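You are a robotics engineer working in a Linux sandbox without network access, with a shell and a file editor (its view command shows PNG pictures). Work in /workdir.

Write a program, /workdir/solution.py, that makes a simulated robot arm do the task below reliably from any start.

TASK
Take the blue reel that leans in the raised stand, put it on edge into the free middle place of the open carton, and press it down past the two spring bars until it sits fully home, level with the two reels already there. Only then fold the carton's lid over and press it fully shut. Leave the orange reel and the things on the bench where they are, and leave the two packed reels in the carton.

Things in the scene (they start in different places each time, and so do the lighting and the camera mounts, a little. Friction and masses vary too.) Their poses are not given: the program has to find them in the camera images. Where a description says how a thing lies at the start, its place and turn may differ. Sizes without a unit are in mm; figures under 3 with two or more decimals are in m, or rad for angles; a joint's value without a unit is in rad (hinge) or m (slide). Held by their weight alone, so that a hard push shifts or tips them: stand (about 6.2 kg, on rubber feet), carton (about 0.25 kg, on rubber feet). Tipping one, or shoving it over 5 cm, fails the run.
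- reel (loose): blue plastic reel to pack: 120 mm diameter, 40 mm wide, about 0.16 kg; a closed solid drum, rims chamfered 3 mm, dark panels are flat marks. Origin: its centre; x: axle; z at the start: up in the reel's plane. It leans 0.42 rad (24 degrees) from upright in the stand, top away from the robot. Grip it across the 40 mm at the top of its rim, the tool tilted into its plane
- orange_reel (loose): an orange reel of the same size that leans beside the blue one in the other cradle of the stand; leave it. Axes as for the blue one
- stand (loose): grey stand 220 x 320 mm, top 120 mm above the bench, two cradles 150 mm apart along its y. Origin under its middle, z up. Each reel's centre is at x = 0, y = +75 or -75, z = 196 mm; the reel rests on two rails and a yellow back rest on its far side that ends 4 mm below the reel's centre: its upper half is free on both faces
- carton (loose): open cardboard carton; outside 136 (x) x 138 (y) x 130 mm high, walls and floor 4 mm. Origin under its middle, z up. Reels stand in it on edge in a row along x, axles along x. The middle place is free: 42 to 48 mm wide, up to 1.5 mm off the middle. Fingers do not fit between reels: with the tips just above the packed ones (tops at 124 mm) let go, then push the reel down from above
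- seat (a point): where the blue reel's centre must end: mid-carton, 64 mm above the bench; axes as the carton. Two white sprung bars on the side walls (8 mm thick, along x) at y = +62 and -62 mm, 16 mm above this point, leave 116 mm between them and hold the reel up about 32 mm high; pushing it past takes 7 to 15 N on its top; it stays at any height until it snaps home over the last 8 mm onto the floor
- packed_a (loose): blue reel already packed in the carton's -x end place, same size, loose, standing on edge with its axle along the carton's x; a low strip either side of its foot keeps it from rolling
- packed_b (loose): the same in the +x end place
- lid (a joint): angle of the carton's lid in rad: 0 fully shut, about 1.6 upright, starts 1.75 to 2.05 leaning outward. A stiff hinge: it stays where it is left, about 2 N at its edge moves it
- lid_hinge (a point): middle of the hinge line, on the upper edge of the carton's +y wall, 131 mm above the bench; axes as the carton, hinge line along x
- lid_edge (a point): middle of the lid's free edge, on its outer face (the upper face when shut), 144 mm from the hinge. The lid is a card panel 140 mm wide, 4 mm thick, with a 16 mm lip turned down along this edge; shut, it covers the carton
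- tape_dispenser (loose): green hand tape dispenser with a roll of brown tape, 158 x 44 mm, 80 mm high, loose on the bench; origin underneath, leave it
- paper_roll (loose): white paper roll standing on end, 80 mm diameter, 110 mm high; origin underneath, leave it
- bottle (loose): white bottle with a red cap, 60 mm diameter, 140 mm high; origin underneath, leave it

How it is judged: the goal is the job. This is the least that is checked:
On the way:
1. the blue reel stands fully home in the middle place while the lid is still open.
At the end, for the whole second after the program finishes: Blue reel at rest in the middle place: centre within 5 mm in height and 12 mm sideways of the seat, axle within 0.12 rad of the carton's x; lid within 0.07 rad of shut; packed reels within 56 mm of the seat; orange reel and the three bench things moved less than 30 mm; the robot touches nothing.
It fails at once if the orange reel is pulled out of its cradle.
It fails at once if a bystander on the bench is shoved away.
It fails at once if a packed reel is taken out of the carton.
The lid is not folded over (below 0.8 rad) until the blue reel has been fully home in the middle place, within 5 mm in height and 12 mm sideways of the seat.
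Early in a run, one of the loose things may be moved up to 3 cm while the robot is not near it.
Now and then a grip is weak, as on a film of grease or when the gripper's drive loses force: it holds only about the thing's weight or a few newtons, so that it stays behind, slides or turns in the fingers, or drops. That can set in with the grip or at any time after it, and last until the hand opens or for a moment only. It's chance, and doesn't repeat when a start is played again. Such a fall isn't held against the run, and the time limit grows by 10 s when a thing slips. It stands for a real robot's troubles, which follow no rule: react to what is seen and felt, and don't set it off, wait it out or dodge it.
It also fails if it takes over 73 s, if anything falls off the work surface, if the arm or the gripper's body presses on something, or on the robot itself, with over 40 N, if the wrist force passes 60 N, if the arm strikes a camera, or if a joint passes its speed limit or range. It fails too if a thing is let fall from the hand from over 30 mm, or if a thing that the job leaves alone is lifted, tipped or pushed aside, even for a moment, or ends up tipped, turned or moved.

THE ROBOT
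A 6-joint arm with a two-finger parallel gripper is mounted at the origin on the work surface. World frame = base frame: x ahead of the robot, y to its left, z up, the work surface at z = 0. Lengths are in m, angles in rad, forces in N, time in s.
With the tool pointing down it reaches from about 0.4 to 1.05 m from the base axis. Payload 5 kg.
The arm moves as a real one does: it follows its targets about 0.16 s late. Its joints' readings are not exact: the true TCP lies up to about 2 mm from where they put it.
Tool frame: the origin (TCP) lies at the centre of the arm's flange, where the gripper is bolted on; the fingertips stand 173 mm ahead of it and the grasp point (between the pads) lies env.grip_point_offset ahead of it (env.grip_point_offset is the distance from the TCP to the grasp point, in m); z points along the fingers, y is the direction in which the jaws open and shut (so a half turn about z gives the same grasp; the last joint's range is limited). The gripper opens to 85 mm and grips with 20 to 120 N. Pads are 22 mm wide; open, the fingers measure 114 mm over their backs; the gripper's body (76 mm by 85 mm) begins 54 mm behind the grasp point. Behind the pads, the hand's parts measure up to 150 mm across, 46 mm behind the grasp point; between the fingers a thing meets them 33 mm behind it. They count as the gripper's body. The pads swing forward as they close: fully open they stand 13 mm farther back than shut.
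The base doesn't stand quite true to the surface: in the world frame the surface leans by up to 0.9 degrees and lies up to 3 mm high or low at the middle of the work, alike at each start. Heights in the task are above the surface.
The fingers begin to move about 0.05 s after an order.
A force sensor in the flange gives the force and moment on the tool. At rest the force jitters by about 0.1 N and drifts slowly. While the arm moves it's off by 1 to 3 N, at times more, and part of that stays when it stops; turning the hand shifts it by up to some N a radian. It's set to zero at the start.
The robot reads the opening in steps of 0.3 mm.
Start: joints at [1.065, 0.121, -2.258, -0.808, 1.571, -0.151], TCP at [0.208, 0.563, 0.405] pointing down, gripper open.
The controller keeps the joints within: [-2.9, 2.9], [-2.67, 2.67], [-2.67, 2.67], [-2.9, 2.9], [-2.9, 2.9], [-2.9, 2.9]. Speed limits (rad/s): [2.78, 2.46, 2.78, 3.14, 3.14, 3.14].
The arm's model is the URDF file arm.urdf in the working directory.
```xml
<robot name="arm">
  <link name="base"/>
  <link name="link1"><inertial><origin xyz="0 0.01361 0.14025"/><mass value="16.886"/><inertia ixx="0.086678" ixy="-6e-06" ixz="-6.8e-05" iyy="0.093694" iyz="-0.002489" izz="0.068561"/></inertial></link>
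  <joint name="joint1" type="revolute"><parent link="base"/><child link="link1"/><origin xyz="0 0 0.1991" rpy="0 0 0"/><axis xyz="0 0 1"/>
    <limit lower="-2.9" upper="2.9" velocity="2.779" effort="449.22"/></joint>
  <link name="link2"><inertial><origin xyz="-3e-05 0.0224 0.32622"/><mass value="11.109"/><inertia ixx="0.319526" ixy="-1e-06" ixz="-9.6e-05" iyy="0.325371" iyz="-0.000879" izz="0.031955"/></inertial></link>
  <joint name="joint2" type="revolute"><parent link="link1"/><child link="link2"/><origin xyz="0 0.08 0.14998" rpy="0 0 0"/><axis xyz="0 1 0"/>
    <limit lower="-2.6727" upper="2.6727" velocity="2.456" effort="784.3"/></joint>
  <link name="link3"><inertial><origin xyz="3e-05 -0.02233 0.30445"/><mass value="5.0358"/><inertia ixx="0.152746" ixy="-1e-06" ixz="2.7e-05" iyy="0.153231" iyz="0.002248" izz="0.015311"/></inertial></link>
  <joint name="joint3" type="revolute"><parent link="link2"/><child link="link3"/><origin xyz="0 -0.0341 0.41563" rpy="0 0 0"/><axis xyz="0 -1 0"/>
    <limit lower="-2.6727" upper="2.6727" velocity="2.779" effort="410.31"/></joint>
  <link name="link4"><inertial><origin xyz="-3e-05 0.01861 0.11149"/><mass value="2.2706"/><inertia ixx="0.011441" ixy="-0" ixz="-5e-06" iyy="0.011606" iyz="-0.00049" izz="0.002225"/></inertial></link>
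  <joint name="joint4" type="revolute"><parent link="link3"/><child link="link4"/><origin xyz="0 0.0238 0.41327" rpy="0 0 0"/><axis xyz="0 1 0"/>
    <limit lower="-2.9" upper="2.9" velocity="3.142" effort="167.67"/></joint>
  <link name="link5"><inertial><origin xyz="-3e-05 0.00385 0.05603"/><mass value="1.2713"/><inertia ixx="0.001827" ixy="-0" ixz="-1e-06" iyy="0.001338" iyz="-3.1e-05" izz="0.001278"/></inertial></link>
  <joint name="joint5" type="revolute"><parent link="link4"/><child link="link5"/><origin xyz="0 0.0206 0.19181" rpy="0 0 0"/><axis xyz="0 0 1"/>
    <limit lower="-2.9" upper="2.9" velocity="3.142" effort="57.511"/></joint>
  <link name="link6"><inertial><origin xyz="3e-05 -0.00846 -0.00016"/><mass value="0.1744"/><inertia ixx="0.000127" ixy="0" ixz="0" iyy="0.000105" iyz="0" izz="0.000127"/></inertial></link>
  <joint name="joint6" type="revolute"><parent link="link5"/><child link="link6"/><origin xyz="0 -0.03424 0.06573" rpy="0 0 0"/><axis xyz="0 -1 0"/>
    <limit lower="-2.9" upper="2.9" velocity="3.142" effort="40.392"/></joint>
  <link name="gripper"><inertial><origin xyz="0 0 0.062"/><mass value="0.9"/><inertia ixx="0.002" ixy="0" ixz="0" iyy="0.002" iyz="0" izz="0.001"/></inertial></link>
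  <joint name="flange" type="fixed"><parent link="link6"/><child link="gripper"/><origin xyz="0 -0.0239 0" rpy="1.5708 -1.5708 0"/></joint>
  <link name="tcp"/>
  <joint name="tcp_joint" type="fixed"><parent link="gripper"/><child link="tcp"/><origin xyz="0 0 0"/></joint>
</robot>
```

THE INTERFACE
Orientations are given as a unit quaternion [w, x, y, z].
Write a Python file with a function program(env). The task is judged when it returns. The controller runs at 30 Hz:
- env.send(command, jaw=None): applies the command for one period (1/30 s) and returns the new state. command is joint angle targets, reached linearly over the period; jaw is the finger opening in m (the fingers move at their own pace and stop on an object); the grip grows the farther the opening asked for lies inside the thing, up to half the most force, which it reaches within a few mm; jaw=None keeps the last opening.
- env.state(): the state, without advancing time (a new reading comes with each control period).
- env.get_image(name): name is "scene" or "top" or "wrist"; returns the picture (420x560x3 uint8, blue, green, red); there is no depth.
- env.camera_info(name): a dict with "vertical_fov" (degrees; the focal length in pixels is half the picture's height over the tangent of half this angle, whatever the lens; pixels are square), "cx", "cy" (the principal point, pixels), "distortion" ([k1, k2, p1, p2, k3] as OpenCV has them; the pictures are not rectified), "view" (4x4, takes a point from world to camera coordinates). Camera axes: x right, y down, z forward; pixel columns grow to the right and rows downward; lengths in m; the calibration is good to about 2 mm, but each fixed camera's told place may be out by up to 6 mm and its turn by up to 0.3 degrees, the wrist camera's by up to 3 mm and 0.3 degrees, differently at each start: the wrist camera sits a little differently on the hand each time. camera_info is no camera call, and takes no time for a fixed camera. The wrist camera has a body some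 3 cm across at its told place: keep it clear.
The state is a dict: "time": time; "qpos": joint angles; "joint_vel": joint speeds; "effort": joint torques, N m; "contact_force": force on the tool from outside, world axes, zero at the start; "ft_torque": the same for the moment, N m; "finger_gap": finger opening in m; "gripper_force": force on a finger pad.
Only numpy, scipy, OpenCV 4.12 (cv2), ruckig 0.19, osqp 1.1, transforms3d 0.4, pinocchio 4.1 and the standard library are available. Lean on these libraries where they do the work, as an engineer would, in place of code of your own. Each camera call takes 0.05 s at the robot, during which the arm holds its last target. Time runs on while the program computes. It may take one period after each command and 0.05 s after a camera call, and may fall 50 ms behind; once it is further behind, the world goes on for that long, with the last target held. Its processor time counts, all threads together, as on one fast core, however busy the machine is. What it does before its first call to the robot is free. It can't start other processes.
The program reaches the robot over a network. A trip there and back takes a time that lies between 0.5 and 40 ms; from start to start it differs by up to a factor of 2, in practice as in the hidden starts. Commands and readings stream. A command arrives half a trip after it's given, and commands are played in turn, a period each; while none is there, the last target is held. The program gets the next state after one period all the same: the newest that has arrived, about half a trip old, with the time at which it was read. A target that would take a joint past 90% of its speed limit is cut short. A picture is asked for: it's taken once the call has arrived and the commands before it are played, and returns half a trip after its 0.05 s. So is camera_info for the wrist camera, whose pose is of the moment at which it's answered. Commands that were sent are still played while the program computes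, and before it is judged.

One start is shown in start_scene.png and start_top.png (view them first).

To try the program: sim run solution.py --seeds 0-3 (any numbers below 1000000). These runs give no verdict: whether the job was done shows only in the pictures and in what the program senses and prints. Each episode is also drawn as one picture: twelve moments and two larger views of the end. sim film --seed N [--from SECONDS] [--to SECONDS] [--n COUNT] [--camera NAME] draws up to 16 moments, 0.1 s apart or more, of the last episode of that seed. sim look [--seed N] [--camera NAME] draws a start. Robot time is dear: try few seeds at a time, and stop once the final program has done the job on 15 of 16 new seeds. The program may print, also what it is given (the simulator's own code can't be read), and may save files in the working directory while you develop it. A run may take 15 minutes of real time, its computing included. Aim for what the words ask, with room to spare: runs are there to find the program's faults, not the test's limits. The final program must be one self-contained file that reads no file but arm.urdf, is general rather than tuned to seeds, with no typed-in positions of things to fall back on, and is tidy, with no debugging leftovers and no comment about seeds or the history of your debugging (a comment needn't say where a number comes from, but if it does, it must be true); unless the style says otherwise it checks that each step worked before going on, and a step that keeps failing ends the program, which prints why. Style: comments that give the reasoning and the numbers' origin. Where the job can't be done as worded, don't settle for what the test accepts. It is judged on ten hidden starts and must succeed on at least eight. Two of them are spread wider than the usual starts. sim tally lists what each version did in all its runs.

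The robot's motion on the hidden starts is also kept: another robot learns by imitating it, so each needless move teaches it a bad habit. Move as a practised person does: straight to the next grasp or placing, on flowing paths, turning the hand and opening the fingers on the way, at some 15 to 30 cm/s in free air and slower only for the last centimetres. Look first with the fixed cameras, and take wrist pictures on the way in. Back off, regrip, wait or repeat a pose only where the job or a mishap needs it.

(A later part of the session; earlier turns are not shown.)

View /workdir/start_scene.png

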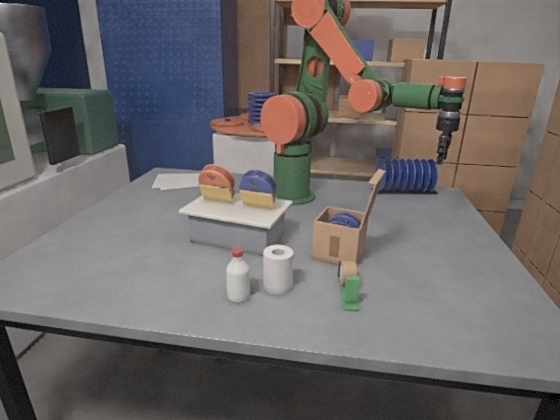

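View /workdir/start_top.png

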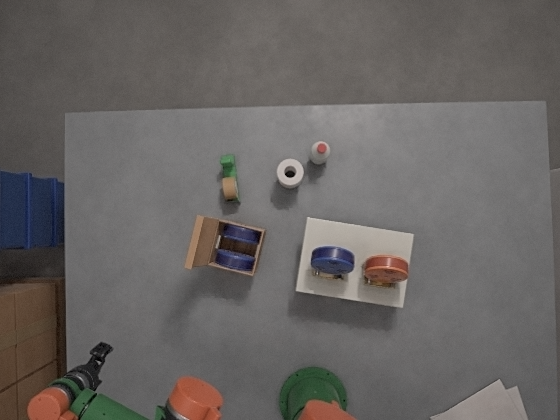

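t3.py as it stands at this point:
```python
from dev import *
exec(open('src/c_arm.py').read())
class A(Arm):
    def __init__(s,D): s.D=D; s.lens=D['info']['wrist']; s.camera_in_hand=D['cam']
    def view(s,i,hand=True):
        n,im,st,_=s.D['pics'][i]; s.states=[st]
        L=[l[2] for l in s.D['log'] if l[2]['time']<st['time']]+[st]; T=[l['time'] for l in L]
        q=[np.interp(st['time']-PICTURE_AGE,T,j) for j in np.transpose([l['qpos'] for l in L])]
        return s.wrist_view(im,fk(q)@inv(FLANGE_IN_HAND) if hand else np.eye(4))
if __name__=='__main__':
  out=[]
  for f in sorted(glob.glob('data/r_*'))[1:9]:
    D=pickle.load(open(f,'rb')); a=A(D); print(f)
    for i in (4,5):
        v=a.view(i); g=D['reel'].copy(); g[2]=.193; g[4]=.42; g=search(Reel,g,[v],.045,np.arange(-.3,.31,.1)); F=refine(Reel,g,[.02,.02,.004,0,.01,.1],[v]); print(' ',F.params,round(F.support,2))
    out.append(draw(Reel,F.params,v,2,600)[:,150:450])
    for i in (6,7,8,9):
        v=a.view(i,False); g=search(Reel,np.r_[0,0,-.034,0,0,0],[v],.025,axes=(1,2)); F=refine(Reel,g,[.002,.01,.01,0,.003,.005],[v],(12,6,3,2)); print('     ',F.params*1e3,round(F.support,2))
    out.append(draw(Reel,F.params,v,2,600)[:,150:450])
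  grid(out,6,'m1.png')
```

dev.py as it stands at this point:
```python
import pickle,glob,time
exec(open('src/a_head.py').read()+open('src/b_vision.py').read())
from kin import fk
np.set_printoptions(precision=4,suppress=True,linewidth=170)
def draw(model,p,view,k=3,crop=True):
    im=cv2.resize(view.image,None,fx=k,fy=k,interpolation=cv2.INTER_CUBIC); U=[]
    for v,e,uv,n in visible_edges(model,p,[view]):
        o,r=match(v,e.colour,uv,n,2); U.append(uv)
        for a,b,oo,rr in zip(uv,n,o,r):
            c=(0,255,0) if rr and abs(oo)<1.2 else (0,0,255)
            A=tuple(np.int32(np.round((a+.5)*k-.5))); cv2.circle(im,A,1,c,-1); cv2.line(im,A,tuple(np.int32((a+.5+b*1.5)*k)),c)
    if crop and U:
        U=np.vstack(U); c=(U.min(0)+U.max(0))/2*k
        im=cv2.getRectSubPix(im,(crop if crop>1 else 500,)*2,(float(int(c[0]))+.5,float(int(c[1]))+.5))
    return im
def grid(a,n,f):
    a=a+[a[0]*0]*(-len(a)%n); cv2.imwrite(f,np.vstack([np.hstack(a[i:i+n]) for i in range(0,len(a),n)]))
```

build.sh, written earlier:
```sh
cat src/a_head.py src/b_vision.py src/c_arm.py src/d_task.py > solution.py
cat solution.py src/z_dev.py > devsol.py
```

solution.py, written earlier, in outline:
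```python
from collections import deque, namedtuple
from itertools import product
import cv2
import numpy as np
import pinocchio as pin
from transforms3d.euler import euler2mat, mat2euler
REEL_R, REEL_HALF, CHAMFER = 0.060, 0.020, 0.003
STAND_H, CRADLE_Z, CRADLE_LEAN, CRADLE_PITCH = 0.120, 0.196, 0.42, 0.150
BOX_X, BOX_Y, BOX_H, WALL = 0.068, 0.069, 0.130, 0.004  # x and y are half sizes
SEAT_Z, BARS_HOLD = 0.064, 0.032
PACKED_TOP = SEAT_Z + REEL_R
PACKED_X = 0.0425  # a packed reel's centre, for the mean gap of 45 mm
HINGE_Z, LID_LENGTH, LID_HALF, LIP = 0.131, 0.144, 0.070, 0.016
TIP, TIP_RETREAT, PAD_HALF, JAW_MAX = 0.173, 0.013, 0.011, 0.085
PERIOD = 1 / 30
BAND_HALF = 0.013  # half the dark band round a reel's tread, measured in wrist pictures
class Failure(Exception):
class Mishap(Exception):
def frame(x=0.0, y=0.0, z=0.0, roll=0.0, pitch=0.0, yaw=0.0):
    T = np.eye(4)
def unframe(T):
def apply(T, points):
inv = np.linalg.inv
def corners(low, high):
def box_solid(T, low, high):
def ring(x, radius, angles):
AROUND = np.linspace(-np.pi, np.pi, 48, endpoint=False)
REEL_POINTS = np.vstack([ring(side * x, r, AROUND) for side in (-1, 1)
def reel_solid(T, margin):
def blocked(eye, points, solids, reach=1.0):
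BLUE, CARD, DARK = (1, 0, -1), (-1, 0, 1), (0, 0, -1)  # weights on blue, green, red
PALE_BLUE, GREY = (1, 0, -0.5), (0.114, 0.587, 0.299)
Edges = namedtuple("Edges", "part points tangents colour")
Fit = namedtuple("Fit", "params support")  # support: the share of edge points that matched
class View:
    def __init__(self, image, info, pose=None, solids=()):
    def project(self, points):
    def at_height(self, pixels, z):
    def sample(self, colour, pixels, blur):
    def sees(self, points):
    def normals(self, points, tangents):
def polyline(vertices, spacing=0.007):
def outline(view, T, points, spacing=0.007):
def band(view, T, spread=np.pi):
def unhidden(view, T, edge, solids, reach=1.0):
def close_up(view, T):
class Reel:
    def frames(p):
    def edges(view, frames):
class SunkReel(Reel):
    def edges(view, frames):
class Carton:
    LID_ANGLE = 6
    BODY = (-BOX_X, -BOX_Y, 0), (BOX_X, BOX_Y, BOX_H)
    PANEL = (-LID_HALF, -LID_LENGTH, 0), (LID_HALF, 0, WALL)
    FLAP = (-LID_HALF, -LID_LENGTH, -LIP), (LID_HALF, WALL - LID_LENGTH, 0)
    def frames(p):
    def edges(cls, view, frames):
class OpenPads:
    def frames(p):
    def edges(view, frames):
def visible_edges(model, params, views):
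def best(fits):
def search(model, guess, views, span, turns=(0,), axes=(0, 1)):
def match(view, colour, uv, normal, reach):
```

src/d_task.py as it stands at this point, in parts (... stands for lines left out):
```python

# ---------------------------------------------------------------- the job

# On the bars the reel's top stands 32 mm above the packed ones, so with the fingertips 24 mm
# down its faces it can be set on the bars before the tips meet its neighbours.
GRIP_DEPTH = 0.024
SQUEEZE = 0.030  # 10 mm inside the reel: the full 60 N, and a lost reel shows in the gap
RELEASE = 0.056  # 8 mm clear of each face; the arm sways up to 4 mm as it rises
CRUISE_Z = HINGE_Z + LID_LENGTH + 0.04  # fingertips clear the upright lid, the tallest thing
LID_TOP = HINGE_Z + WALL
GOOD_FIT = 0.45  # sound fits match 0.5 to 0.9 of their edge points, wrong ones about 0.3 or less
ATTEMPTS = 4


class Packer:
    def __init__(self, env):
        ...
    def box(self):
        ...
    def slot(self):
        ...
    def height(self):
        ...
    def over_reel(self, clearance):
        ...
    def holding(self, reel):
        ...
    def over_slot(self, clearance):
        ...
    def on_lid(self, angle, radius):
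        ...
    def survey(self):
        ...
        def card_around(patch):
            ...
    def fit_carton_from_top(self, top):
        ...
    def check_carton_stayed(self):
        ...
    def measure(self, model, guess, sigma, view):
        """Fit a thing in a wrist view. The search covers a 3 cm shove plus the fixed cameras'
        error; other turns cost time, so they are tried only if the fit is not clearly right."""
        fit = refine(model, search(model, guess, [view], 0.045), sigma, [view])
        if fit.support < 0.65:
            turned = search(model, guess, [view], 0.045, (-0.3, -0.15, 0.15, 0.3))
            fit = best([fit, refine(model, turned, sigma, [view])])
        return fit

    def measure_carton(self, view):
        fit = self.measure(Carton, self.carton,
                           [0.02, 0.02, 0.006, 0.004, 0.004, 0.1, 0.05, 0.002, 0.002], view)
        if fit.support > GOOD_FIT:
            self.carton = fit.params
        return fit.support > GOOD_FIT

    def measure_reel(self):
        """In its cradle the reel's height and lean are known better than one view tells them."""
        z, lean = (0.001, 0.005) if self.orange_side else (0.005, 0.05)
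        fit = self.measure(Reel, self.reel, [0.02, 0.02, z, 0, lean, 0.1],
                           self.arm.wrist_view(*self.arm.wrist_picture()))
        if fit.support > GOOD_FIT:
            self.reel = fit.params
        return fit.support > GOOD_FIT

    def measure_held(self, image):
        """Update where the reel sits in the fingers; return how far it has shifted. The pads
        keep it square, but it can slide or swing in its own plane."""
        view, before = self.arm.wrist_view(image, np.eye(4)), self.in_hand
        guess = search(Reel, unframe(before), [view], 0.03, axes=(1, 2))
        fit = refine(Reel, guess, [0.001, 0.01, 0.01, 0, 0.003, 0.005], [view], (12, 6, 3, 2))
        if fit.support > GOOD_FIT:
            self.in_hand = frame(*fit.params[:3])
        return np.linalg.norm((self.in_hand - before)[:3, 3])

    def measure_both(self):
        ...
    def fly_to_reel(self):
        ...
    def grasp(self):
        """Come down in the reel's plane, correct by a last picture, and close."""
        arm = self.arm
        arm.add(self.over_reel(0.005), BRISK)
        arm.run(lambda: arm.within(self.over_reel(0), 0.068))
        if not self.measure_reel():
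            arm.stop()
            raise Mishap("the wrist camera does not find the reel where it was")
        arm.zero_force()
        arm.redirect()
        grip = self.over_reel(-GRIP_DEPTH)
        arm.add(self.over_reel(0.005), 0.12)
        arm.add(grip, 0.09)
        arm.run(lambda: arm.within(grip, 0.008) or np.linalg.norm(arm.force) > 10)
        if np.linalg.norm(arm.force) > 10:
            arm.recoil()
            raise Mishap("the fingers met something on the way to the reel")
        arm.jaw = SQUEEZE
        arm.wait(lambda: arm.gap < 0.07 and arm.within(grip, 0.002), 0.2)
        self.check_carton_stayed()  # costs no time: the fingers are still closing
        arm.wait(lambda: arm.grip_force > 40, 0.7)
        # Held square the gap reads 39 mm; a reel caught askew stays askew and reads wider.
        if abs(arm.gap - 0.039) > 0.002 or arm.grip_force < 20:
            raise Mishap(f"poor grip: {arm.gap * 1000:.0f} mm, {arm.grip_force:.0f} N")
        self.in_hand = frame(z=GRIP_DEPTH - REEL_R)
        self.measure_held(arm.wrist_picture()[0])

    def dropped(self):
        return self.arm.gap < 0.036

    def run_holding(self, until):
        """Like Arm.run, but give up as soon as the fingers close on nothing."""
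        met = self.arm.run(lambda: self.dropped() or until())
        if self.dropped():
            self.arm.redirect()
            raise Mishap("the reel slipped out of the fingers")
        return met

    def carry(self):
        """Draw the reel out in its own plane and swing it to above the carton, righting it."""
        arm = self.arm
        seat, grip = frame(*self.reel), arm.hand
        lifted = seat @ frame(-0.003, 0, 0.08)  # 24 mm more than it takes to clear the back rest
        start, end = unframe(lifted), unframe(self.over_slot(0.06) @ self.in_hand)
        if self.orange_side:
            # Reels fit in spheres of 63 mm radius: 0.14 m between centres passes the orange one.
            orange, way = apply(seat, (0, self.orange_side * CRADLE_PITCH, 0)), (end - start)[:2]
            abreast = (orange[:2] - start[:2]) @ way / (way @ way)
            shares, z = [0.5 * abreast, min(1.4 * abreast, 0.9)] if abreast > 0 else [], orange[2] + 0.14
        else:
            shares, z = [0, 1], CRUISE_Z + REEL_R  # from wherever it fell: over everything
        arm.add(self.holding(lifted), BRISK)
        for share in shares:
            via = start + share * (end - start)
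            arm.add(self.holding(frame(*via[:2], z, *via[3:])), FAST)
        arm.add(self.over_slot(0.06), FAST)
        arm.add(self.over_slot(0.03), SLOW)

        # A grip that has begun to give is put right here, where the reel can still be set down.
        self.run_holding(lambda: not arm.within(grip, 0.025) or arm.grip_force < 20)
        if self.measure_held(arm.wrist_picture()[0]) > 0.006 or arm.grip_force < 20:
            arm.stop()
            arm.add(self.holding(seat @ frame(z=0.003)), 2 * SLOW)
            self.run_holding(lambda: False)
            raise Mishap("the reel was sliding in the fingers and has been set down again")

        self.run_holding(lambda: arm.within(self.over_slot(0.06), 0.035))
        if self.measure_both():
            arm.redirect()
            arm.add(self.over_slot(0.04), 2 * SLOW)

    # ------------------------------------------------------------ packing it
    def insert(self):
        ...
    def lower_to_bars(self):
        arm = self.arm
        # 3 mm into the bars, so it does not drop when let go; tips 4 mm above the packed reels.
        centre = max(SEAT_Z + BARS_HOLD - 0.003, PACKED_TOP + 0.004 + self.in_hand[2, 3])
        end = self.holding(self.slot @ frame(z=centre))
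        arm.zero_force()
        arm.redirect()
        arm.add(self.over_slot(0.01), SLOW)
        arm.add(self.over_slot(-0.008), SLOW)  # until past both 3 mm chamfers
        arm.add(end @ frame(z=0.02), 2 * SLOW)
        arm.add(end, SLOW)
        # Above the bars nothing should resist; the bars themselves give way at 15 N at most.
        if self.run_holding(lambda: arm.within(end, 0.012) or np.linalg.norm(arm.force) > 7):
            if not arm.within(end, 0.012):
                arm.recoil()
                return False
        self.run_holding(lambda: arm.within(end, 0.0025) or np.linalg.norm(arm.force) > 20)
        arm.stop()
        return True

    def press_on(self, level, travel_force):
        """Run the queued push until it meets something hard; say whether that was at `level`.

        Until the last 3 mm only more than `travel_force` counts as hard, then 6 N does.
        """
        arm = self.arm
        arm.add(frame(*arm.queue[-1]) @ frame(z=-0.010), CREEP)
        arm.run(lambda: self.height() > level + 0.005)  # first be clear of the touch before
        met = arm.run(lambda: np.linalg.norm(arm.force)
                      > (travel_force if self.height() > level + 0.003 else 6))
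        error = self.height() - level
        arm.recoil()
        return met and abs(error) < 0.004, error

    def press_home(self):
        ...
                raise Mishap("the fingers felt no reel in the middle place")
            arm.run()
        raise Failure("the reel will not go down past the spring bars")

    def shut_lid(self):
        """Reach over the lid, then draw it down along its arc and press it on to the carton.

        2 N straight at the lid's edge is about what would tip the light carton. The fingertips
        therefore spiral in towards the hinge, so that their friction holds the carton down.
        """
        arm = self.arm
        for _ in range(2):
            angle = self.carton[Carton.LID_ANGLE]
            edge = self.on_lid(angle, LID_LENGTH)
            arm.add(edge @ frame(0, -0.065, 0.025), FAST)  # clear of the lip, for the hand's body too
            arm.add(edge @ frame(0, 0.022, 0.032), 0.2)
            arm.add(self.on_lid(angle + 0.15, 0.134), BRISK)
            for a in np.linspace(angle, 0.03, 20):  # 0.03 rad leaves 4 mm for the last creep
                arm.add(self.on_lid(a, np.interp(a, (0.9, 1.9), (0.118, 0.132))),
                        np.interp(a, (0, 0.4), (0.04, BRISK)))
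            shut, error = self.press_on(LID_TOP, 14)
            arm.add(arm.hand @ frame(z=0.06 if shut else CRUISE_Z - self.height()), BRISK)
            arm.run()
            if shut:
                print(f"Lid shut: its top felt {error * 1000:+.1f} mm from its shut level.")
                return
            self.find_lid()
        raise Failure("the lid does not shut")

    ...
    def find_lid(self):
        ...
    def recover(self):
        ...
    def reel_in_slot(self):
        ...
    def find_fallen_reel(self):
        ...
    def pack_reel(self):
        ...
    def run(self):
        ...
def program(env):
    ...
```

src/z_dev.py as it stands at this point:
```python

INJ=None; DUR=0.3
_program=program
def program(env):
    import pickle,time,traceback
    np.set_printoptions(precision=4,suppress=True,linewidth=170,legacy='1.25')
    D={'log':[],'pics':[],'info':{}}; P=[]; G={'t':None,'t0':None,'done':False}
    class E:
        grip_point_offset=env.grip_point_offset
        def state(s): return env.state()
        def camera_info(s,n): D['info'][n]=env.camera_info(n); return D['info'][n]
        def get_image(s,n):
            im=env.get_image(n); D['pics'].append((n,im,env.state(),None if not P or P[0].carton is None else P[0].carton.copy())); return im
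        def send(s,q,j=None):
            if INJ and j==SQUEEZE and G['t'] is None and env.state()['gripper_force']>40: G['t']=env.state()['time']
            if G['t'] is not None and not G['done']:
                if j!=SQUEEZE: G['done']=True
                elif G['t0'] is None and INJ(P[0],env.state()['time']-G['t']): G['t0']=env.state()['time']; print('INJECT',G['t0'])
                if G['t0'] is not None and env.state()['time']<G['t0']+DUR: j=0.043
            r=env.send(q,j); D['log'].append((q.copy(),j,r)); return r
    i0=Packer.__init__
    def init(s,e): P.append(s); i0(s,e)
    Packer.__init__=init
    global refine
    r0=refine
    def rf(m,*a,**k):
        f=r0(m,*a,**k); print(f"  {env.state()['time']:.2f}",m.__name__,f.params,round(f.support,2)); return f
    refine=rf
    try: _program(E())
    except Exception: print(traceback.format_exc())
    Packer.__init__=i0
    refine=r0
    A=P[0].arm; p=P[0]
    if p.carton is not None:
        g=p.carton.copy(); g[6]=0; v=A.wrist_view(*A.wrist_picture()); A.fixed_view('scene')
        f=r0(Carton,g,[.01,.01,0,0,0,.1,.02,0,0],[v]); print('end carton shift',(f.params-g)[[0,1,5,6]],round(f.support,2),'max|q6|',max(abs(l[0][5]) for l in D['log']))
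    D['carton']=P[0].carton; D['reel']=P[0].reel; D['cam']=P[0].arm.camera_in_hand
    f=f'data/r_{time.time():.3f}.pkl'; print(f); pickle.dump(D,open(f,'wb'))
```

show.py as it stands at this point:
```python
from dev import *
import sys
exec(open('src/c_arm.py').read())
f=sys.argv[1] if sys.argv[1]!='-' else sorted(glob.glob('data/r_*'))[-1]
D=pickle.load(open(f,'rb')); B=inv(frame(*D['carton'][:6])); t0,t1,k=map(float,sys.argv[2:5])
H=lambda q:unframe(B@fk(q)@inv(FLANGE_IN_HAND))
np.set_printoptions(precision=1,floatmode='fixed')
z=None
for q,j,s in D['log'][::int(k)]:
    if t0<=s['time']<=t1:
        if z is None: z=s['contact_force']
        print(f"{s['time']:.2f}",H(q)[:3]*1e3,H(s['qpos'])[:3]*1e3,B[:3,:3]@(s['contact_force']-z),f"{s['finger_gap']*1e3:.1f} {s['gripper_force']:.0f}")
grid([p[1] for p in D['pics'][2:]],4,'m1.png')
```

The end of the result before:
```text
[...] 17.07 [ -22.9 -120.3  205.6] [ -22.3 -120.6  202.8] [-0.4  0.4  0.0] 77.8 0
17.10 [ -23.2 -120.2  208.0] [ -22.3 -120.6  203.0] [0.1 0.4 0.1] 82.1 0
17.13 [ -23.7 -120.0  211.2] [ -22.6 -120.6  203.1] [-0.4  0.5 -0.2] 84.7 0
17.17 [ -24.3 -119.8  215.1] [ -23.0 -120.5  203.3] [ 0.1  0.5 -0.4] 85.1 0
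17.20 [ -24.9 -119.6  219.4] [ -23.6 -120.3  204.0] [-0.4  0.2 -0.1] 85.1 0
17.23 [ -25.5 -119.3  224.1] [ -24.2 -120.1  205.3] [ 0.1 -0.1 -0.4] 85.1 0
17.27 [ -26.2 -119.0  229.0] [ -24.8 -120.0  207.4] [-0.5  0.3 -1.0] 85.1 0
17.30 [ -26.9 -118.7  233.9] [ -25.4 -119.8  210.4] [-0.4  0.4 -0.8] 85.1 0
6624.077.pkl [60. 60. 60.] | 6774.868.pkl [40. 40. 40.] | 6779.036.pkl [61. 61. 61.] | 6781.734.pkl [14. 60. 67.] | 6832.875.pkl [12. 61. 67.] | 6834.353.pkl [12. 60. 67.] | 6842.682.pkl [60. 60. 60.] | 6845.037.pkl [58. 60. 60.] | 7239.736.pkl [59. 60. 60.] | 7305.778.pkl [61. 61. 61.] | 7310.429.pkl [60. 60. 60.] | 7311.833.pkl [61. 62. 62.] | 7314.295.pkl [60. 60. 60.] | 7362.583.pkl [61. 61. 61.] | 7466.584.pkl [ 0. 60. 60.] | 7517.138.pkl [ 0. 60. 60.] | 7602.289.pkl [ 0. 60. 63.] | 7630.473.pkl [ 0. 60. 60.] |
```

```bash
cd /workdir; python - <<'E'
import pickle,glob,numpy as np
for k in ('6774.868','6781.734','6832.875','6834.353'):
    D=pickle.load(open(glob.glob(f'data/r_*{k}.pkl')[0],'rb')); last=None; o=[]
    for q,j,s in D['log']:
        if j==0.03 and s['finger_gap']<.042 and (last is None or abs(s['gripper_force']-last)>2.5):
            last=s['gripper_force']; o.append(f"{s['time']:.2f}:{last:.0f}N/{s['finger_gap']*1e3:.1f}")
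    print(k,' '.join(o))
E
```

```text
6774.868 4.87:61N/39.1 5.19:49N/39.1 5.22:43N/39.4 5.29:41N/39.4
6781.734 5.25:61N/39.1 7.63:30N/39.4 7.67:16N/39.7 7.70:14N/39.7 7.73:67N/38.7
6832.875 5.47:62N/39.1 7.20:47N/39.4 7.23:15N/39.7 7.27:12N/39.7 7.30:67N/38.7
6834.353 4.92:61N/39.1 5.94:27N/39.7 5.97:16N/39.7 6.01:13N/39.7 6.11:67N/38.7
```

```bash
cd /workdir; python - <<'E'
s=open('src/d_task.py').read()
def rep(a,b):
    global s
    assert s.count(a)==1,a
    s=s.replace(a,b)
rep("if fit.support < 0.65:","if fit.support < 0.55:")
rep('''"""Update where the reel sits in the fingers; return how far it has shifted. The pads
        keep it square, but it can slide or swing in its own plane."""
        view, before = self.arm.wrist_view(image, np.eye(4)), self.in_hand
        guess = search(Reel, unframe(before), [view], 0.03, axes=(1, 2))''','''"""Update where the reel sits in the fingers. The pads keep it square, but it can slide
        or swing in its own plane."""
        view = self.arm.wrist_view(image, np.eye(4))
        guess = search(Reel, unframe(self.in_hand), [view], 0.03, axes=(1, 2))''')
rep("        return np.linalg.norm((self.in_hand - before)[:3, 3])\n","        return fit.support > GOOD_FIT\n")
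rep('''        arm.wait(lambda: arm.grip_force > 40, 0.7)
''','''        if not arm.wait(lambda: arm.grip_force > WEAK_GRIP, 0.7) and not self.dropped():
            arm.jaw = RELEASE  # on the reel but without force: take hold afresh
            arm.wait(lambda: arm.gap > 0.048, 0.5)
            arm.jaw = SQUEEZE
            arm.wait(lambda: arm.grip_force > WEAK_GRIP, 0.7)
''')
rep("> 0.002 or arm.grip_force < 20:","> 0.002 or arm.grip_force < WEAK_GRIP:")
rep('''        self.in_hand = frame(z=GRIP_DEPTH - REEL_R)
        self.measure_held(arm.wrist_picture()[0])
''','''        self.in_hand = frame(z=GRIP_DEPTH - REEL_R)
''')
rep('''    def run_holding(''','''    def grip_failing(self):
        """Weak for 0.2 s on end; a shorter dip costs only a few mm of slide, which is measured."""
        return all(s["gripper_force"] < WEAK_GRIP for s in list(self.arm.states)[-6:])

    def run_holding(''')
rep('''        seat, grip = frame(*self.reel), arm.hand
''','''        seen = self.measure_held(arm.wrist_picture()[0])
        seat, grip, at_first = frame(*self.reel), arm.hand, self.in_hand
''')
a=s.index("        self.run_holding(lambda: not arm.within(grip, 0.025)"); b=s.index("        self.run_holding(lambda: arm.within(self.over_slot(0.06), 0.035))")
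s=s[:a]+'''        self.run_holding(lambda: not arm.within(grip, 0.025) or self.grip_failing())
        self.measure_held(arm.wrist_picture()[0])
        slid = seen and np.linalg.norm((self.in_hand - at_first)[:3, 3]) > 0.006  # fits scatter by 2 mm
        self.run_holding(lambda: slid or not arm.within(grip, 0.06) or self.grip_failing())
        if slid or self.grip_failing():
            arm.stop()
            arm.add(self.holding(seat @ frame(z=0.003)), 2 * SLOW)
            self.run_holding(lambda: False)
            raise Mishap("the grip was giving way, so the reel has been set down again")

'''+s[b:]
a=s.index("        # Above the bars nothing should resist"); b=s.index("    def press_on")
s=s[:a]+'''        # Nothing should resist until the last 30 mm. There it is the bars, met early if the reel
        # has slid down in the fingers; they give way at 15 N at most.
        self.run_holding(lambda: arm.within(end, 0.03) or np.linalg.norm(arm.force) > 7)
        if not arm.within(end, 0.03):
            arm.recoil()
            return False
        self.run_holding(lambda: arm.within(end, 0.0025) or np.linalg.norm(arm.force) > 15)
        arm.stop()
        return True

'''+s[b:]
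rep('''RELEASE = 0.056''','''WEAK_GRIP = 25  # N; with 10 to 15 N on a pad the reel was seen to slide
RELEASE = 0.056''')
open('src/d_task.py','w').write(s)
E
sh build.sh; cat > t6.py <<'E'
from t3 import *
import solution as S
rng=np.random.default_rng(0); M=S.Packer.measure
def pert(p):
    a=rng.uniform(0,6.28); p=p.copy(); p[0]+=.036*np.cos(a); p[1]+=.036*np.sin(a); p[5]+=rng.uniform(-.2,.2); return p
for f in sorted(glob.glob('data/r_*'))[9:]:
    D=pickle.load(open(f,'rb')); a=A(D)
    if [p[0] for p in D['pics'][6:11]]!=['top']+['wrist']*4: continue
    c=D['pics'][10][3].copy(); o=[]
    cs=[0.02, 0.02, 0.006, 0.004, 0.004, 0.1, 0.05, 0.002, 0.002]
    for i,m,g,sg in ((3,Carton,c,cs),(4,Reel,D['reel'],[.02,.02,.001,0,.005,.1]),(5,Reel,D['reel'],[.02,.02,.001,0,.005,.1]),(9,Carton,c,cs),(6,Carton,c,None)):
        if i==6:
            v=View(D['pics'][6][1],D['info']['top']); p=S.Packer.__new__(S.Packer)
            def F(g): p.carton=g; return p.fit_carton_from_top(v)
        else:
            v=a.view(i)
            if i==9: v.solids.append(reel_solid(v.pose@inv(a.camera_in_hand)@frame(z=-.033),.003))
            F=lambda g:M(None,m,g,sg,v)
        ref=F(g); R=[F(pert(g)) for k in range(8)]
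        bad=[(round(np.linalg.norm((r.params-ref.params)[:2])*1e3),round(float(r.params[5]-ref.params[5]),2),round(float(r.support),2)) for r in R if np.linalg.norm((r.params-ref.params)[:2])>.005 or abs(r.params[5]-ref.params[5])>.04]
        o.append(f"{i}:{ref.support:.2f}{bad}")
    print(f[-12:],*o)
E
OMP_NUM_THREADS=1 python t6.py
```

```text
7239.736.pkl 3:0.83[] 4:0.76[] 5:0.52[] 9:0.91[(19, 0.01, 0.11)] 6:0.91[]
7305.778.pkl 3:0.83[] 4:0.87[] 5:0.76[] 9:0.86[(6, 0.0, 0.74), (6, 0.0, 0.74)] 6:0.71[(13, 0.14, 0.55), (13, 0.13, 0.59), (10, 0.0, 0.72)]
7310.429.pkl 3:0.84[] 4:0.82[] 5:0.70[] 9:0.92[(10, -0.04, 0.44), (4, -0.05, 0.47)] 6:0.85[]
7311.833.pkl 3:0.82[(10, 0.01, 0.58)] 4:0.66[] 5:0.68[] 9:0.85[] 6:0.88[(15, -0.14, 0.39), (8, 0.08, 0.53)]
7314.295.pkl 3:0.61[] 4:0.66[] 5:0.72[] 9:0.83[(25, -0.0, 0.59), (61, -0.0, 0.49), (20, 0.0, 0.66)] 6:0.86[(10, 0.1, 0.6), (10, 0.1, 0.58)]
7362.583.pkl 3:0.81[] 4:0.83[] 5:0.68[] 9:0.85[(3, -0.04, 0.59), (6, 0.0, 0.67)] 6:0.84[(11, -0.1, 0.66), (11, -0.1, 0.61), (11, -0.1, 0.66)]
7466.584.pkl 3:0.83[] 4:0.69[(6, -0.03, 0.67)] 5:0.71[] 9:0.78[(1, -0.04, 0.72), (2, -0.06, 0.68)] 6:0.81[(5, 0.04, 0.67), (15, 0.13, 0.55)]
7517.138.pkl 3:0.53[] 4:0.61[] 5:0.74[] 9:0.80[(6, 0.0, 0.66)] 6:0.78[(15, 0.13, 0.48), (14, 0.12, 0.48), (14, 0.13, 0.56)]
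7602.289.pkl 3:0.85[(11, -0.01, 0.64)] 4:0.12[(91, -0.17, 0.1), (61, -0.01, 0.79), (114, -0.02, 0.16), (81, 0.35, 0.2), (97, 0.11, 0.21), (27, -0.13, 0.26), (61, -0.01, 0.75), (114, -0.01, 0.15)] 5:0.47[(29, -0.8, 0.32), (26, -0.33, 0.64), (18, -0.3, 0.58), (17, -0.2, 0.44), (5, -0.41, 0.39), (22, -0.19, 0.48), (19, -0.76, 0.17), (16, -0.17, 0.37)] 9:0.79[] 6:0.84[(4, 0.05, 0.61)]
```

```bash
cd /workdir; python - <<'E'
s=open('src/d_task.py').read()
a='''        fit = refine(model, search(model, guess, [view], 0.045), sigma, [view])
'''
assert a in s
s=s.replace(a,'''        shifted = search(model, guess, [view], 0.045)
        fit = refine(model, shifted, sigma, [view])
        if np.linalg.norm(shifted - guess) > 0.012:  # moved, or was one edge taken for another?
            fit = best([fit, refine(model, guess, sigma, [view])])
''')
open('src/d_task.py','w').write(s)
E
sh build.sh
python - <<'E'
s=open('/workdir/devsol.py').read()
s=s.replace("            r=env.send(q,j); D","""            if j==0.0 and len(D['log'])%7==0 and P[0].height()>0.19: s.get_image('scene')
            r=env.send(q,j); D""")
open('/workdir/tip.py','w').write(s)
E
sim run tip.py --seeds 3 | tail -8; python - <<'E'
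from dev import *
exec(open('src/c_arm.py').read())
D=pickle.load(open(sorted(glob.glob('data/r_*'))[-1],'rb')); out=[]
class Body(Carton):
    @classmethod
    def edges(c,v,f): return Carton.edges(v,f)[:1]
g=D['carton'].copy(); 
for n,im,st,_ in D['pics'][11:]:
    if n!='scene': continue
    v=View(im,D['info']['scene']); F=refine(Body,g,[0,.01,.01,.05,0,0,0,0,0],[v],(4,2,2))
    print(round(st['time'],2),F.params[1:4],round(F.support,2),st['contact_force'])
    c=v.project(apply(frame(*g[:6]),[(0,0.02,.14)]))[0].astype(int); out.append(cv2.resize(im[c[1]-65:c[1]+55,c[0]-45:c[0]+45],None,fx=3,fy=3,interpolation=cv2.INTER_CUBIC))
grid(out,6,'m1.png')
t=np.array([s['time'] for q,j,s in D['log']]); p=np.array([(fk(s['qpos'])@inv(FLANGE_IN_HAND))[:3,3] for q,j,s in D['log']])
print(np.round(100*np.linalg.norm(p[4::4]-p[:-4:4],axis=1)/(t[4::4]-t[:-4:4])).astype(int))
E
```

View /workdir/m1.png

```text
      7.62 Reel [ 0.0005 -0.0011 -0.0349  0.      0.0003  0.0017] 0.65
      7.68 Carton [ 0.4534  0.2897 -0.0028 -0.003   0.0004  0.1437  2.0736 -0.0413  0.0431] 0.82
    Reel home: its top felt -0.2 mm from the packed reels' level.
    Lid shut: its top felt -0.5 mm from its shut level.
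    end carton shift [-0.0002 -0.0005  0.0035  0.0019] 0.75 max|q6| 2.1067356951773046
    data/r_1799217843.675.pkl
seed 3 drawn, picture: /workdir/pics/film_26_3.png
1 run
13.07 [ 0.2887 -0.0089 -0.0139] 0.78 [-1.5898 -3.1399 -0.3801]
13.38 [ 0.2886 -0.0092 -0.0126] 0.85 [-0.0818 -2.6599  0.8275]
13.67 [ 0.2881 -0.0091 -0.0157] 0.85 [-1.4428 -2.493  -0.4371]
13.96 [ 0.2882 -0.0092 -0.0183] 0.88 [-1.4183 -1.7916  0.8923]
14.26 [ 0.2881 -0.0089 -0.0179] 0.84 [-1.6471 -2.0377 -1.3629]
14.55 [ 0.2885 -0.009  -0.0139] 0.81 [-2.3785 -1.0537 -2.3049]
14.84 [ 0.2879 -0.0074  0.0123] 0.9 [-2.9009 -1.2402 -0.9829]
15.14 [ 0.2883 -0.0087 -0.0105] 0.87 [-0.885  -0.027   2.1154]
15.43 [ 0.2882 -0.0085 -0.0132] 0.81 [-0.9838 -1.3464  1.9901]
15.72 [ 0.2881 -0.0087 -0.0177] 0.8 [-1.1274 -2.1875  2.3399]
16.02 [ 0.288  -0.0089 -0.0202] 0.83 [-2.2552 -3.0107  1.805 ]
16.31 [ 0.288  -0.0089 -0.0183] 0.82 [-2.7266 -1.9668  1.8013]
18.48 [ 0.2888 -0.003  -0.0053] 0.66 [-1.1262 -2.2264 -0.5196]
18.79 [ 0.2885 -0.0027 -0.0115] 0.64 [-1.1889 -1.7317 -0.9119]
[ 0  4 17 27 29 28 27 27 28 28 28 27 24 21 27 28 28 28 28 28 22 16 12 16  8 12 12  9  8  4  0  0  0  3 14 15  9 14 23 27 28 28 28 28 28 27 17  3  5  9  5  1  3  7  6  4
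  5  9 11 10 10  9  6  4  4  1  0  1  5 11 10  2  2  1  1  3  6  5  5  5  2  1  0  1  1  0  2  6 16 26 29 21 20 14 17 12  8 12  7 12 11 13 11 11 11 10 11  9 11  9 11  8
 10  8  5  3  2  1  1  1  0  1  4 12 16  9  2]
```

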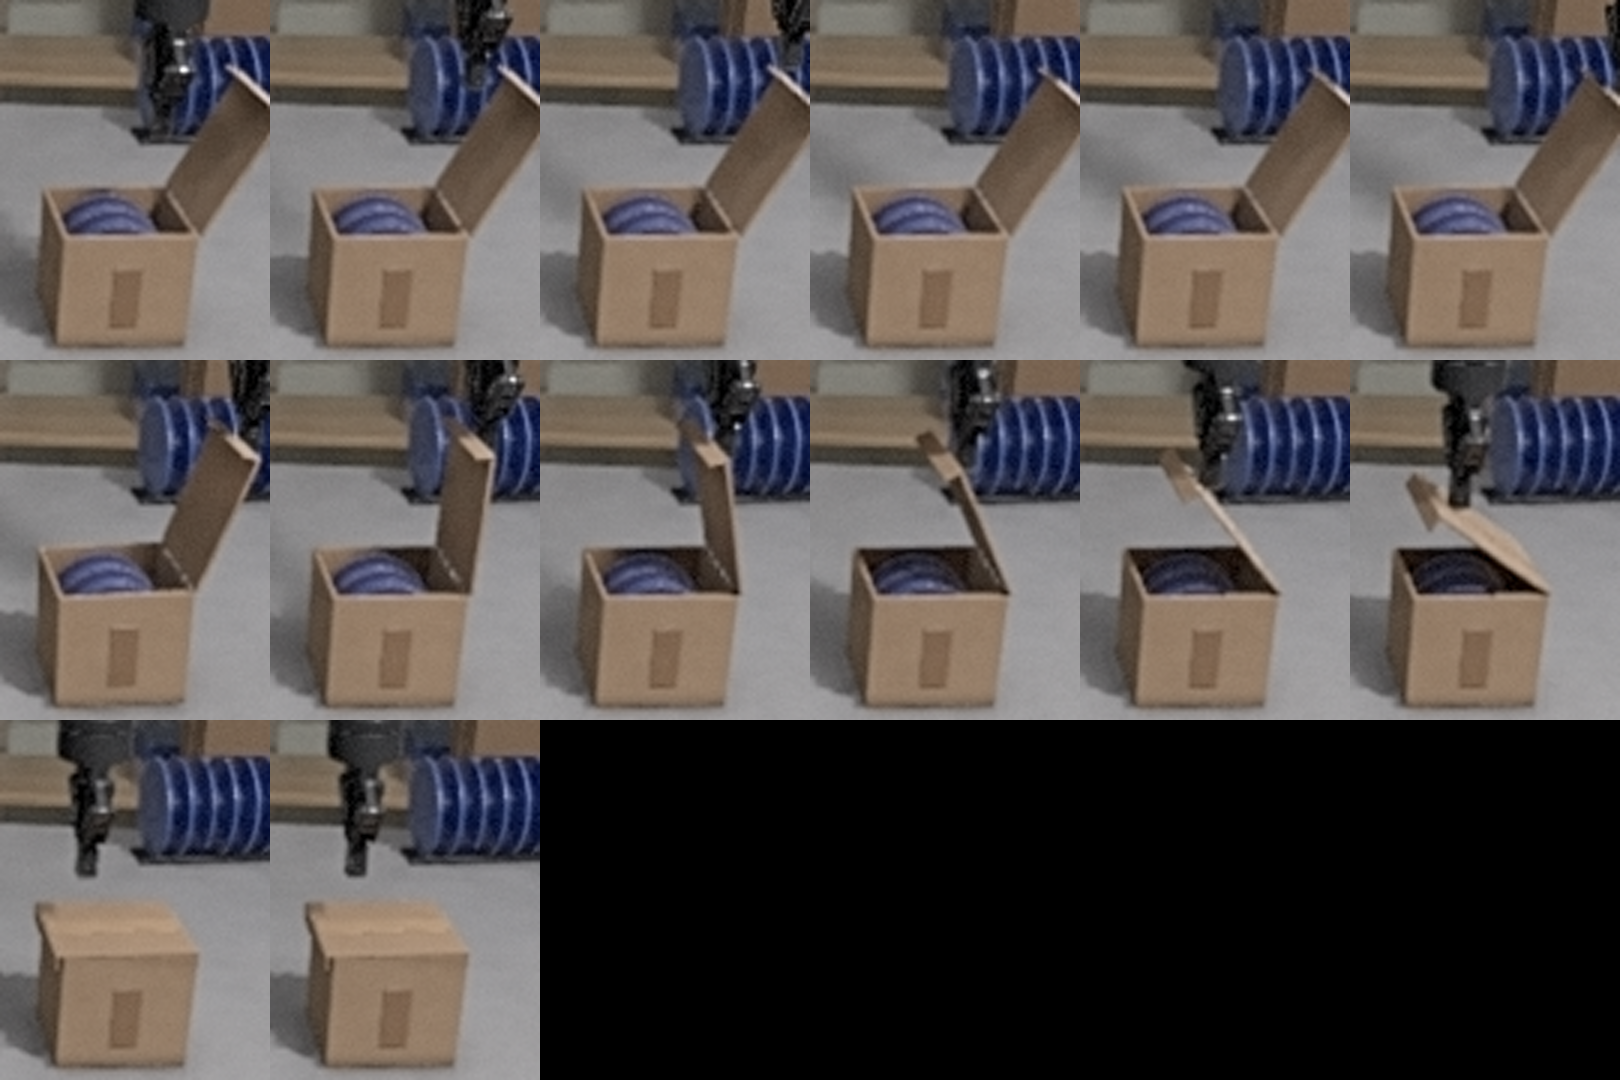

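```bash
cd /workdir; python - <<'E'
s=open('src/d_task.py').read()
a=s.index("            arm.add(self.on_lid(angle + 0.15, 0.134), BRISK)"); b=s.index("            shut, error = ")
s=s[:a]+'''            angles = np.linspace(angle, 0.03, 20)  # 0.03 rad leaves 3 mm for the last creep
            # The tips catch the lid 13 mm below its edge and stay within the pads' length of it.
            radii = np.interp(angles, (1.0, np.pi / 2, max(angle, 1.7)), (0.108, 0.114, 0.131))
            speeds = np.interp(angles, (0, 0.4, 1.4, 1.8), (0.04, BRISK, BRISK, 0.1))
            arm.add(self.on_lid(angle, radii[0]) @ frame(0, 0.022, 0.005), BRISK)
            for a, radius, speed in zip(angles, radii, speeds):
                arm.add(self.on_lid(a, radius), speed)
'''+s[b:]
s=s.replace('''2 N straight at the lid's edge is about what would tip the light carton. The fingertips
        therefore spiral in towards the hinge, so that their friction holds the carton down.''','''2 N at the lid's edge, 0.27 m up, is more than the packed carton's weight (7 N at 0.07 m)
        resists. The fingertips therefore spiral in towards the hinge from the first touch on, so
        that their friction holds the carton down.''')
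open('src/d_task.py','w').write(s)
E
sh build.sh
python - <<'E'
s=open('/workdir/devsol.py').read()
s=s.replace("            r=env.send(q,j); D","""            if j==0.0 and len(D['log'])%4==0 and P[0].height()>0.2 and P[0].height()<0.27 and G.get('up'): s.get_image('scene')
            if j==0.0 and P[0].height()>0.28: G['up']=1
            r=env.send(q,j); D""")
open('/workdir/tip.py','w').write(s)
E
cat > t7.py <<'E'
from dev import *
exec(open('src/c_arm.py').read())
class Body(Carton):
    @classmethod
    def edges(c,v,f): return Carton.edges(v,f)[:1]
for f in sorted(glob.glob('data/r_*'))[-2:]:
  D=pickle.load(open(f,'rb')); g=D['carton'].copy(); B=inv(frame(*g[:6]))
  for n,im,st,_ in D['pics'][11:]:
    if n!='scene': continue
    v=View(im,D['info']['scene']); F=refine(Body,g,[0,.01,.01,.05,0,0,0,0,0],[v],(4,2,2))
    print(round(st['time'],2),F.params[1:4],(B@fk(st['qpos'])@inv(FLANGE_IN_HAND))[1:3,3],st['contact_force'].round(1))
E
sim run tip.py --seeds 3-4 | grep -v '^      '; python t7.py
```

```text
seed 3: ran (19.82 s, 0.32 s of it while the program computed)
  peaks (forces smoothed over 0.04 s; joint_speed as a share of its limit): {'wrist_N': 22.15, 'joint_speed': 0.26}
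  printed:
    Reel home: its top felt -0.6 mm from the packed reels' level.
    Lid shut: its top felt +0.0 mm from its shut level.
    end carton shift [-0.0003 -0.0012  0.0056  0.0034] 0.78 max|q6| 2.1087298246254207
    data/r_1799217941.972.pkl
seed 4: ran (21.58 s, 0.1 s of it while the program computed)
  peaks (forces smoothed over 0.04 s; joint_speed as a share of its limit): {'wrist_N': 22.46, 'joint_speed': 0.27}
  printed:
    Reel home: its top felt -0.7 mm from the packed reels' level.
    Lid shut: its top felt -0.7 mm from its shut level.
    end carton shift [ 0.0017 -0.0061  0.0015  0.0048] 0.88 max|q6| 1.852171713259401
    data/r_1799217945.735.pkl
seed 3 drawn, picture: /workdir/pics/film_28_3.png
seed 4 drawn, picture: /workdir/pics/film_28_4.png
2 run
13.93 [ 0.2873 -0.0088 -0.0215] [0.1719 0.2565] [-1.6 -1.8 -0.6]
14.13 [ 0.2874 -0.0094 -0.0185] [0.1634 0.2456] [-1.9 -1.8 -0.8]
14.32 [ 0.2875 -0.0091 -0.0169] [0.1524 0.2468] [-1.3 -2.  -0.7]
14.52 [ 0.2876 -0.0092 -0.0151] [0.1395 0.2483] [-2.6  2.   3.8]
14.72 [ 0.2876 -0.0089 -0.0131] [0.1243 0.2488] [-2.3  0.8  2.8]
14.91 [ 0.2876 -0.0086 -0.0126] [0.1097 0.2479] [-2.1  0.   1.8]
15.1 [ 0.2876 -0.0088 -0.0136] [0.0934 0.2462] [-1.7 -0.7  2.2]
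15.3 [ 0.2873 -0.0087 -0.0133] [0.0725 0.2431] [-2.  -0.8  2. ]
15.49 [ 0.2877 -0.0088 -0.0125] [0.0515 0.2376] [-2.5 -0.8  2.2]
15.68 [ 0.2875 -0.0086 -0.0178] [0.0306 0.2278] [-2.4 -1.2  2. ]
15.88 [ 0.2875 -0.0087 -0.0183] [0.0119 0.214 ] [-3.1 -2.   2. ]
16.07 [ 0.2874 -0.0089 -0.016 ] [-0.0039  0.1973] [-4.2 -1.7  0.6]
18.35 [ 0.2874 -0.0051 -0.0137] [-0.0283  0.1923] [-0.6 -2.1 -0.2]
15.76 [ 0.2695  0.0015 -0.0098] [0.1705 0.2614] [4.5 5.4 0.4]
15.95 [ 0.2695  0.0015 -0.0078] [0.1643 0.2477] [ 3.9  4.9 -1. ]
16.14 [ 0.2695  0.0014 -0.0087] [0.1531 0.2472] [ 3.1  4.9 -0. ]
16.34 [ 0.2692  0.0015 -0.0099] [0.1396 0.248 ] [2.1 8.5 3.3]
16.53 [ 0.2692  0.0014 -0.0096] [0.1264 0.2494] [3.4 7.9 2.8]
16.73 [ 0.2691  0.0015 -0.0118] [0.1108 0.2484] [3.  7.6 2.2]
16.93 [ 0.2692  0.0015 -0.0099] [0.0957 0.2469] [3.2 7.1 2.3]
17.12 [ 0.2694  0.0015 -0.0107] [0.0772 0.244 ] [2.  6.5 2.2]
17.32 [ 0.2693  0.0013 -0.0099] [0.0547 0.2389] [2.5 6.9 3.6]
17.51 [ 0.2695  0.0013 -0.0092] [0.0344 0.2306] [3.2 6.5 3.6]
17.71 [ 0.2692  0.0015 -0.0123] [0.0147 0.2159] [3.3 5.6 3.2]
17.9 [ 0.2693  0.0015 -0.0105] [-0.0009  0.2007] [1.6 6.6 1.4]
20.28 [0.2692 0.003  0.0054] [-0.0281  0.1919] [4.2 4.7 0.3]
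```

```bash
cd /workdir; cat > t8.py <<'E'
from dev import *
exec(open('src/c_arm.py').read())
class Body(Carton):
    @classmethod
    def edges(c,v,f):
        e=Carton.edges(v,f)[0]; k=e.points[:,2]<.1; return [e._replace(points=e.points[k],tangents=e.tangents[k])]
for f in sorted(glob.glob('data/r_*'))[9:]:
  D=pickle.load(open(f,'rb')); g=D['carton'].copy(); S=[p for p in D['pics'] if p[0]=='scene']; o=[]
  for n,im,st,_ in (S[0],S[1],S[-1]):
    h=g.copy(); h[6]=1.9
    F=refine(Body,h,[0,.01,.01,0,0,0,0,0,0],[View(im,D['info']['scene'])],(6,4,2,2)); o.append((round(st['time']),round(F.params[1]*1e3,1)))
  print(f[-12:],o)
E
python t8.py; python show.py data/r_1799217945.735.pkl 9.6 14.6 3
```

```text
7239.736.pkl [(0, np.float64(274.9)), (16, np.float64(271.2)), (21, np.float64(271.9))]
7305.778.pkl [(0, np.float64(257.0)), (15, np.float64(251.0)), (21, np.float64(249.4))]
7310.429.pkl [(0, np.float64(306.7)), (17, np.float64(307.9)), (22, np.float64(307.9))]
7311.833.pkl [(0, np.float64(204.5)), (15, np.float64(199.5)), (20, np.float64(200.4))]
7314.295.pkl [(0, np.float64(319.6)), (15, np.float64(313.5)), (20, np.float64(313.4))]
7362.583.pkl [(0, np.float64(177.7)), (15, np.float64(178.7)), (20, np.float64(177.7))]
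7466.584.pkl [(0, np.float64(152.4)), (22, np.float64(151.7)), (22, np.float64(151.7))]
7517.138.pkl [(0, np.float64(213.8)), (19, np.float64(205.4)), (19, np.float64(205.4))]
7602.289.pkl [(0, np.float64(227.6)), (12, np.float64(227.6)), (32, np.float64(226.3))]
7630.473.pkl [(0, np.float64(221.3)), (11, np.float64(221.3)), (12, np.float64(221.5))]
7843.675.pkl [(0, np.float64(288.9)), (13, np.float64(289.1)), (19, np.float64(288.6))]
7941.972.pkl [(0, np.float64(289.0)), (14, np.float64(288.1)), (18, np.float64(287.9))]
7945.735.pkl [(0, np.float64(275.1)), (16, np.float64(269.5)), (20, np.float64(269.8))]
9.69 [ -1.3   1.1 233.1] [ -1.0   1.3 241.1] [0.0 0.0 0.0] 39.1 60
9.79 [ -1.3   0.7 228.0] [ -0.7   1.2 237.5] [-0.2 -0.3 -0.1] 39.1 60
9.89 [ -1.2   0.5 223.1] [ -1.1   1.0 231.6] [-1.3  0.2 -0.1] 39.1 60
9.99 [ -1.2   0.4 218.1] [ -1.4   0.8 225.5] [-0.6  0.5 -0.2] 39.1 60
10.09 [ -1.2   0.4 213.0] [ -1.4   0.7 220.2] [-0.8  0.4 -0.6] 39.1 60
10.19 [ -1.2   0.4 206.2] [ -1.2   0.7 215.5] [-0.7  1.1 -0.3] 39.1 60
10.29 [ -1.2   0.4 197.3] [ -0.9   0.8 210.4] [-1.4  0.6  0.2] 39.1 60
10.39 [ -1.2   0.4 187.3] [ -0.7   0.8 203.1] [-0.6  0.2 -0.6] 39.1 60
10.49 [ -1.2   0.4 177.2] [ -1.0   0.8 193.1] [-1.0  0.0 -0.2] 39.1 60
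10.59 [ -1.2   0.4 167.1] [ -1.4   0.8 181.9] [-1.0  0.5 -0.8] 39.1 60
10.69 [ -1.2   0.4 157.3] [ -1.6   0.6 171.4] [-1.1  0.3 -0.7] 39.1 60
10.79 [ -1.2   0.4 149.0] [ -1.5   0.5 161.7] [-0.6  0.1 -1.2] 39.1 60
10.89 [ -1.2   0.4 142.9] [ -1.5   0.5 152.8] [-0.7  1.2 -0.2] 39.1 60
10.99 [ -1.2   0.4 137.8] [ -1.6   0.4 145.5] [-0.3  1.1 -0.9] 39.1 60
11.09 [ -1.2   0.4 133.1] [ -1.4   0.4 140.3] [-0.3  0.3 -0.5] 39.1 60
11.19 [ -1.2   0.4 129.9] [ -1.0   0.4 136.2] [-0.5  0.4 -0.6] 39.1 60
11.29 [ -1.2   0.4 128.7] [ -1.1   0.4 132.3] [-0.6  1.0 -0.6] 39.1 60
11.39 [ -1.2   0.4 128.7] [ -1.4   0.4 129.4] [-1.1  1.2 -0.4] 39.4 32
11.49 [ -1.2   0.4 128.8] [ -1.3   0.4 128.8] [-0.5  0.6  1.6] 53.3 0
11.59 [ -1.2   0.4 131.0] [ -1.2   0.4 129.0] [-0.9  0.9  1.6] 55.9 0
11.69 [ -1.1   0.3 137.4] [ -1.3   0.4 129.7] [-0.4  0.7  1.1] 55.9 0
11.79 [ -0.9   0.2 146.7] [ -2.3   0.4 132.5] [-0.2  0.5  0.8] 55.9 0
11.89 [ -0.7   0.1 156.0] [ -2.8   0.2 139.8] [-1.1  0.3  1.3] 55.9 0
11.99 [ -0.6   0.0 162.3] [ -1.7   0.1 151.0] [-0.4  0.1  1.3] 55.9 0
12.09 [ -0.5  -0.0 164.5] [  0.3   0.1 161.7] [-0.1  0.2  1.8] 55.9 0
12.19 [ -0.5  -0.0 164.7] [  1.1   0.1 166.9] [-0.3  1.0  1.4] 46.3 0
12.29 [ -0.5  -0.0 164.7] [  0.3   0.0 166.2] [-0.1  0.5  0.6] 31.4 0
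12.39 [ -0.5  -0.0 164.4] [ -0.6  -0.0 164.3] [-0.4  0.8  1.7] 16.6 0
12.49 [ -0.5  -0.0 162.6] [ -0.9  -0.0 163.2] [-0.4  0.7  1.1] 1.7 0
12.59 [ -0.5  -0.0 158.7] [ -0.7  -0.0 162.8] [-0.4  0.9  1.5] 0.0 0
12.69 [ -0.5  -0.0 153.8] [  0.4   0.0 161.7] [-0.4  0.7  2.1] 0.0 0
12.79 [ -0.5  -0.0 148.8] [  0.8   0.0 157.7] [-0.2  0.2  2.2] 0.0 0
12.89 [ -0.5  -0.0 143.8] [ -0.0   0.0 151.5] [-0.1  1.1  2.0] -0.0 1
12.99 [ -0.5  -0.0 138.8] [  0.1  -0.0 146.4] [-0.3 -0.1 15.4] -0.0 7
13.09 [ -0.5  -0.0 134.0] [  0.6  -0.1 142.0] [-0.8  0.1 17.9] -0.0 8
13.19 [ -0.5  -0.0 130.5] [  0.3   0.1 136.9] [-0.4  7.0 10.6] -0.0 4
13.29 [ -0.5  -0.0 128.8] [ -0.2   0.0 132.0] [0.4 2.3 3.6] -0.0 1
13.39 [ -0.5  -0.0 127.9] [ -1.2  -0.1 128.1] [-0.3  1.0  1.1] 0.0 0
13.49 [ -0.5  -0.0 127.2] [ -1.2  -0.1 127.0] [-0.5  0.8  1.2] 0.0 0
13.59 [ -0.5  -0.0 126.4] [ -0.6  -0.1 127.5] [-0.5  1.1  1.6] 0.0 0
13.69 [ -0.5  -0.0 125.6] [ -0.2  -0.1 127.6] [-0.1  0.9  1.3] 0.0 0
13.79 [ -0.5  -0.0 124.8] [ -0.2  -0.1 126.8] [-0.4  0.6  1.1] 0.0 0
13.89 [ -0.5  -0.0 124.0] [ -0.4  -0.1 125.5] [-0.0  0.7  1.4] 0.0 0
13.99 [ -0.5  -0.0 123.2] [ -0.5  -0.1 124.4] [-0.0  0.6  1.6] 0.0 0
14.09 [ -0.4  -0.1 126.0] [ -0.2  -0.1 123.9] [-0.1  0.4 11.4] -0.0 5
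14.19 [ -0.4  -0.1 127.9] [ -0.3  -0.1 124.0] [ 0.1  0.5 10.0] -0.0 4
14.29 [ -0.4   0.0 135.6] [ -1.0  -0.1 124.8] [-0.5  0.3  0.4] 0.0 0
14.39 [ -0.5   2.0 150.1] [ -2.0  -0.1 128.6] [-0.6  0.9  0.1] 0.0 0
14.49 [ -0.5  10.0 169.4] [ -3.2   0.4 138.4] [-1.4 -0.0  0.9] 0.0 0
14.59 [ -0.4  24.1 191.8] [ -3.3   5.0 155.3] [-1.2 -0.7  0.8] 0.0 0
```

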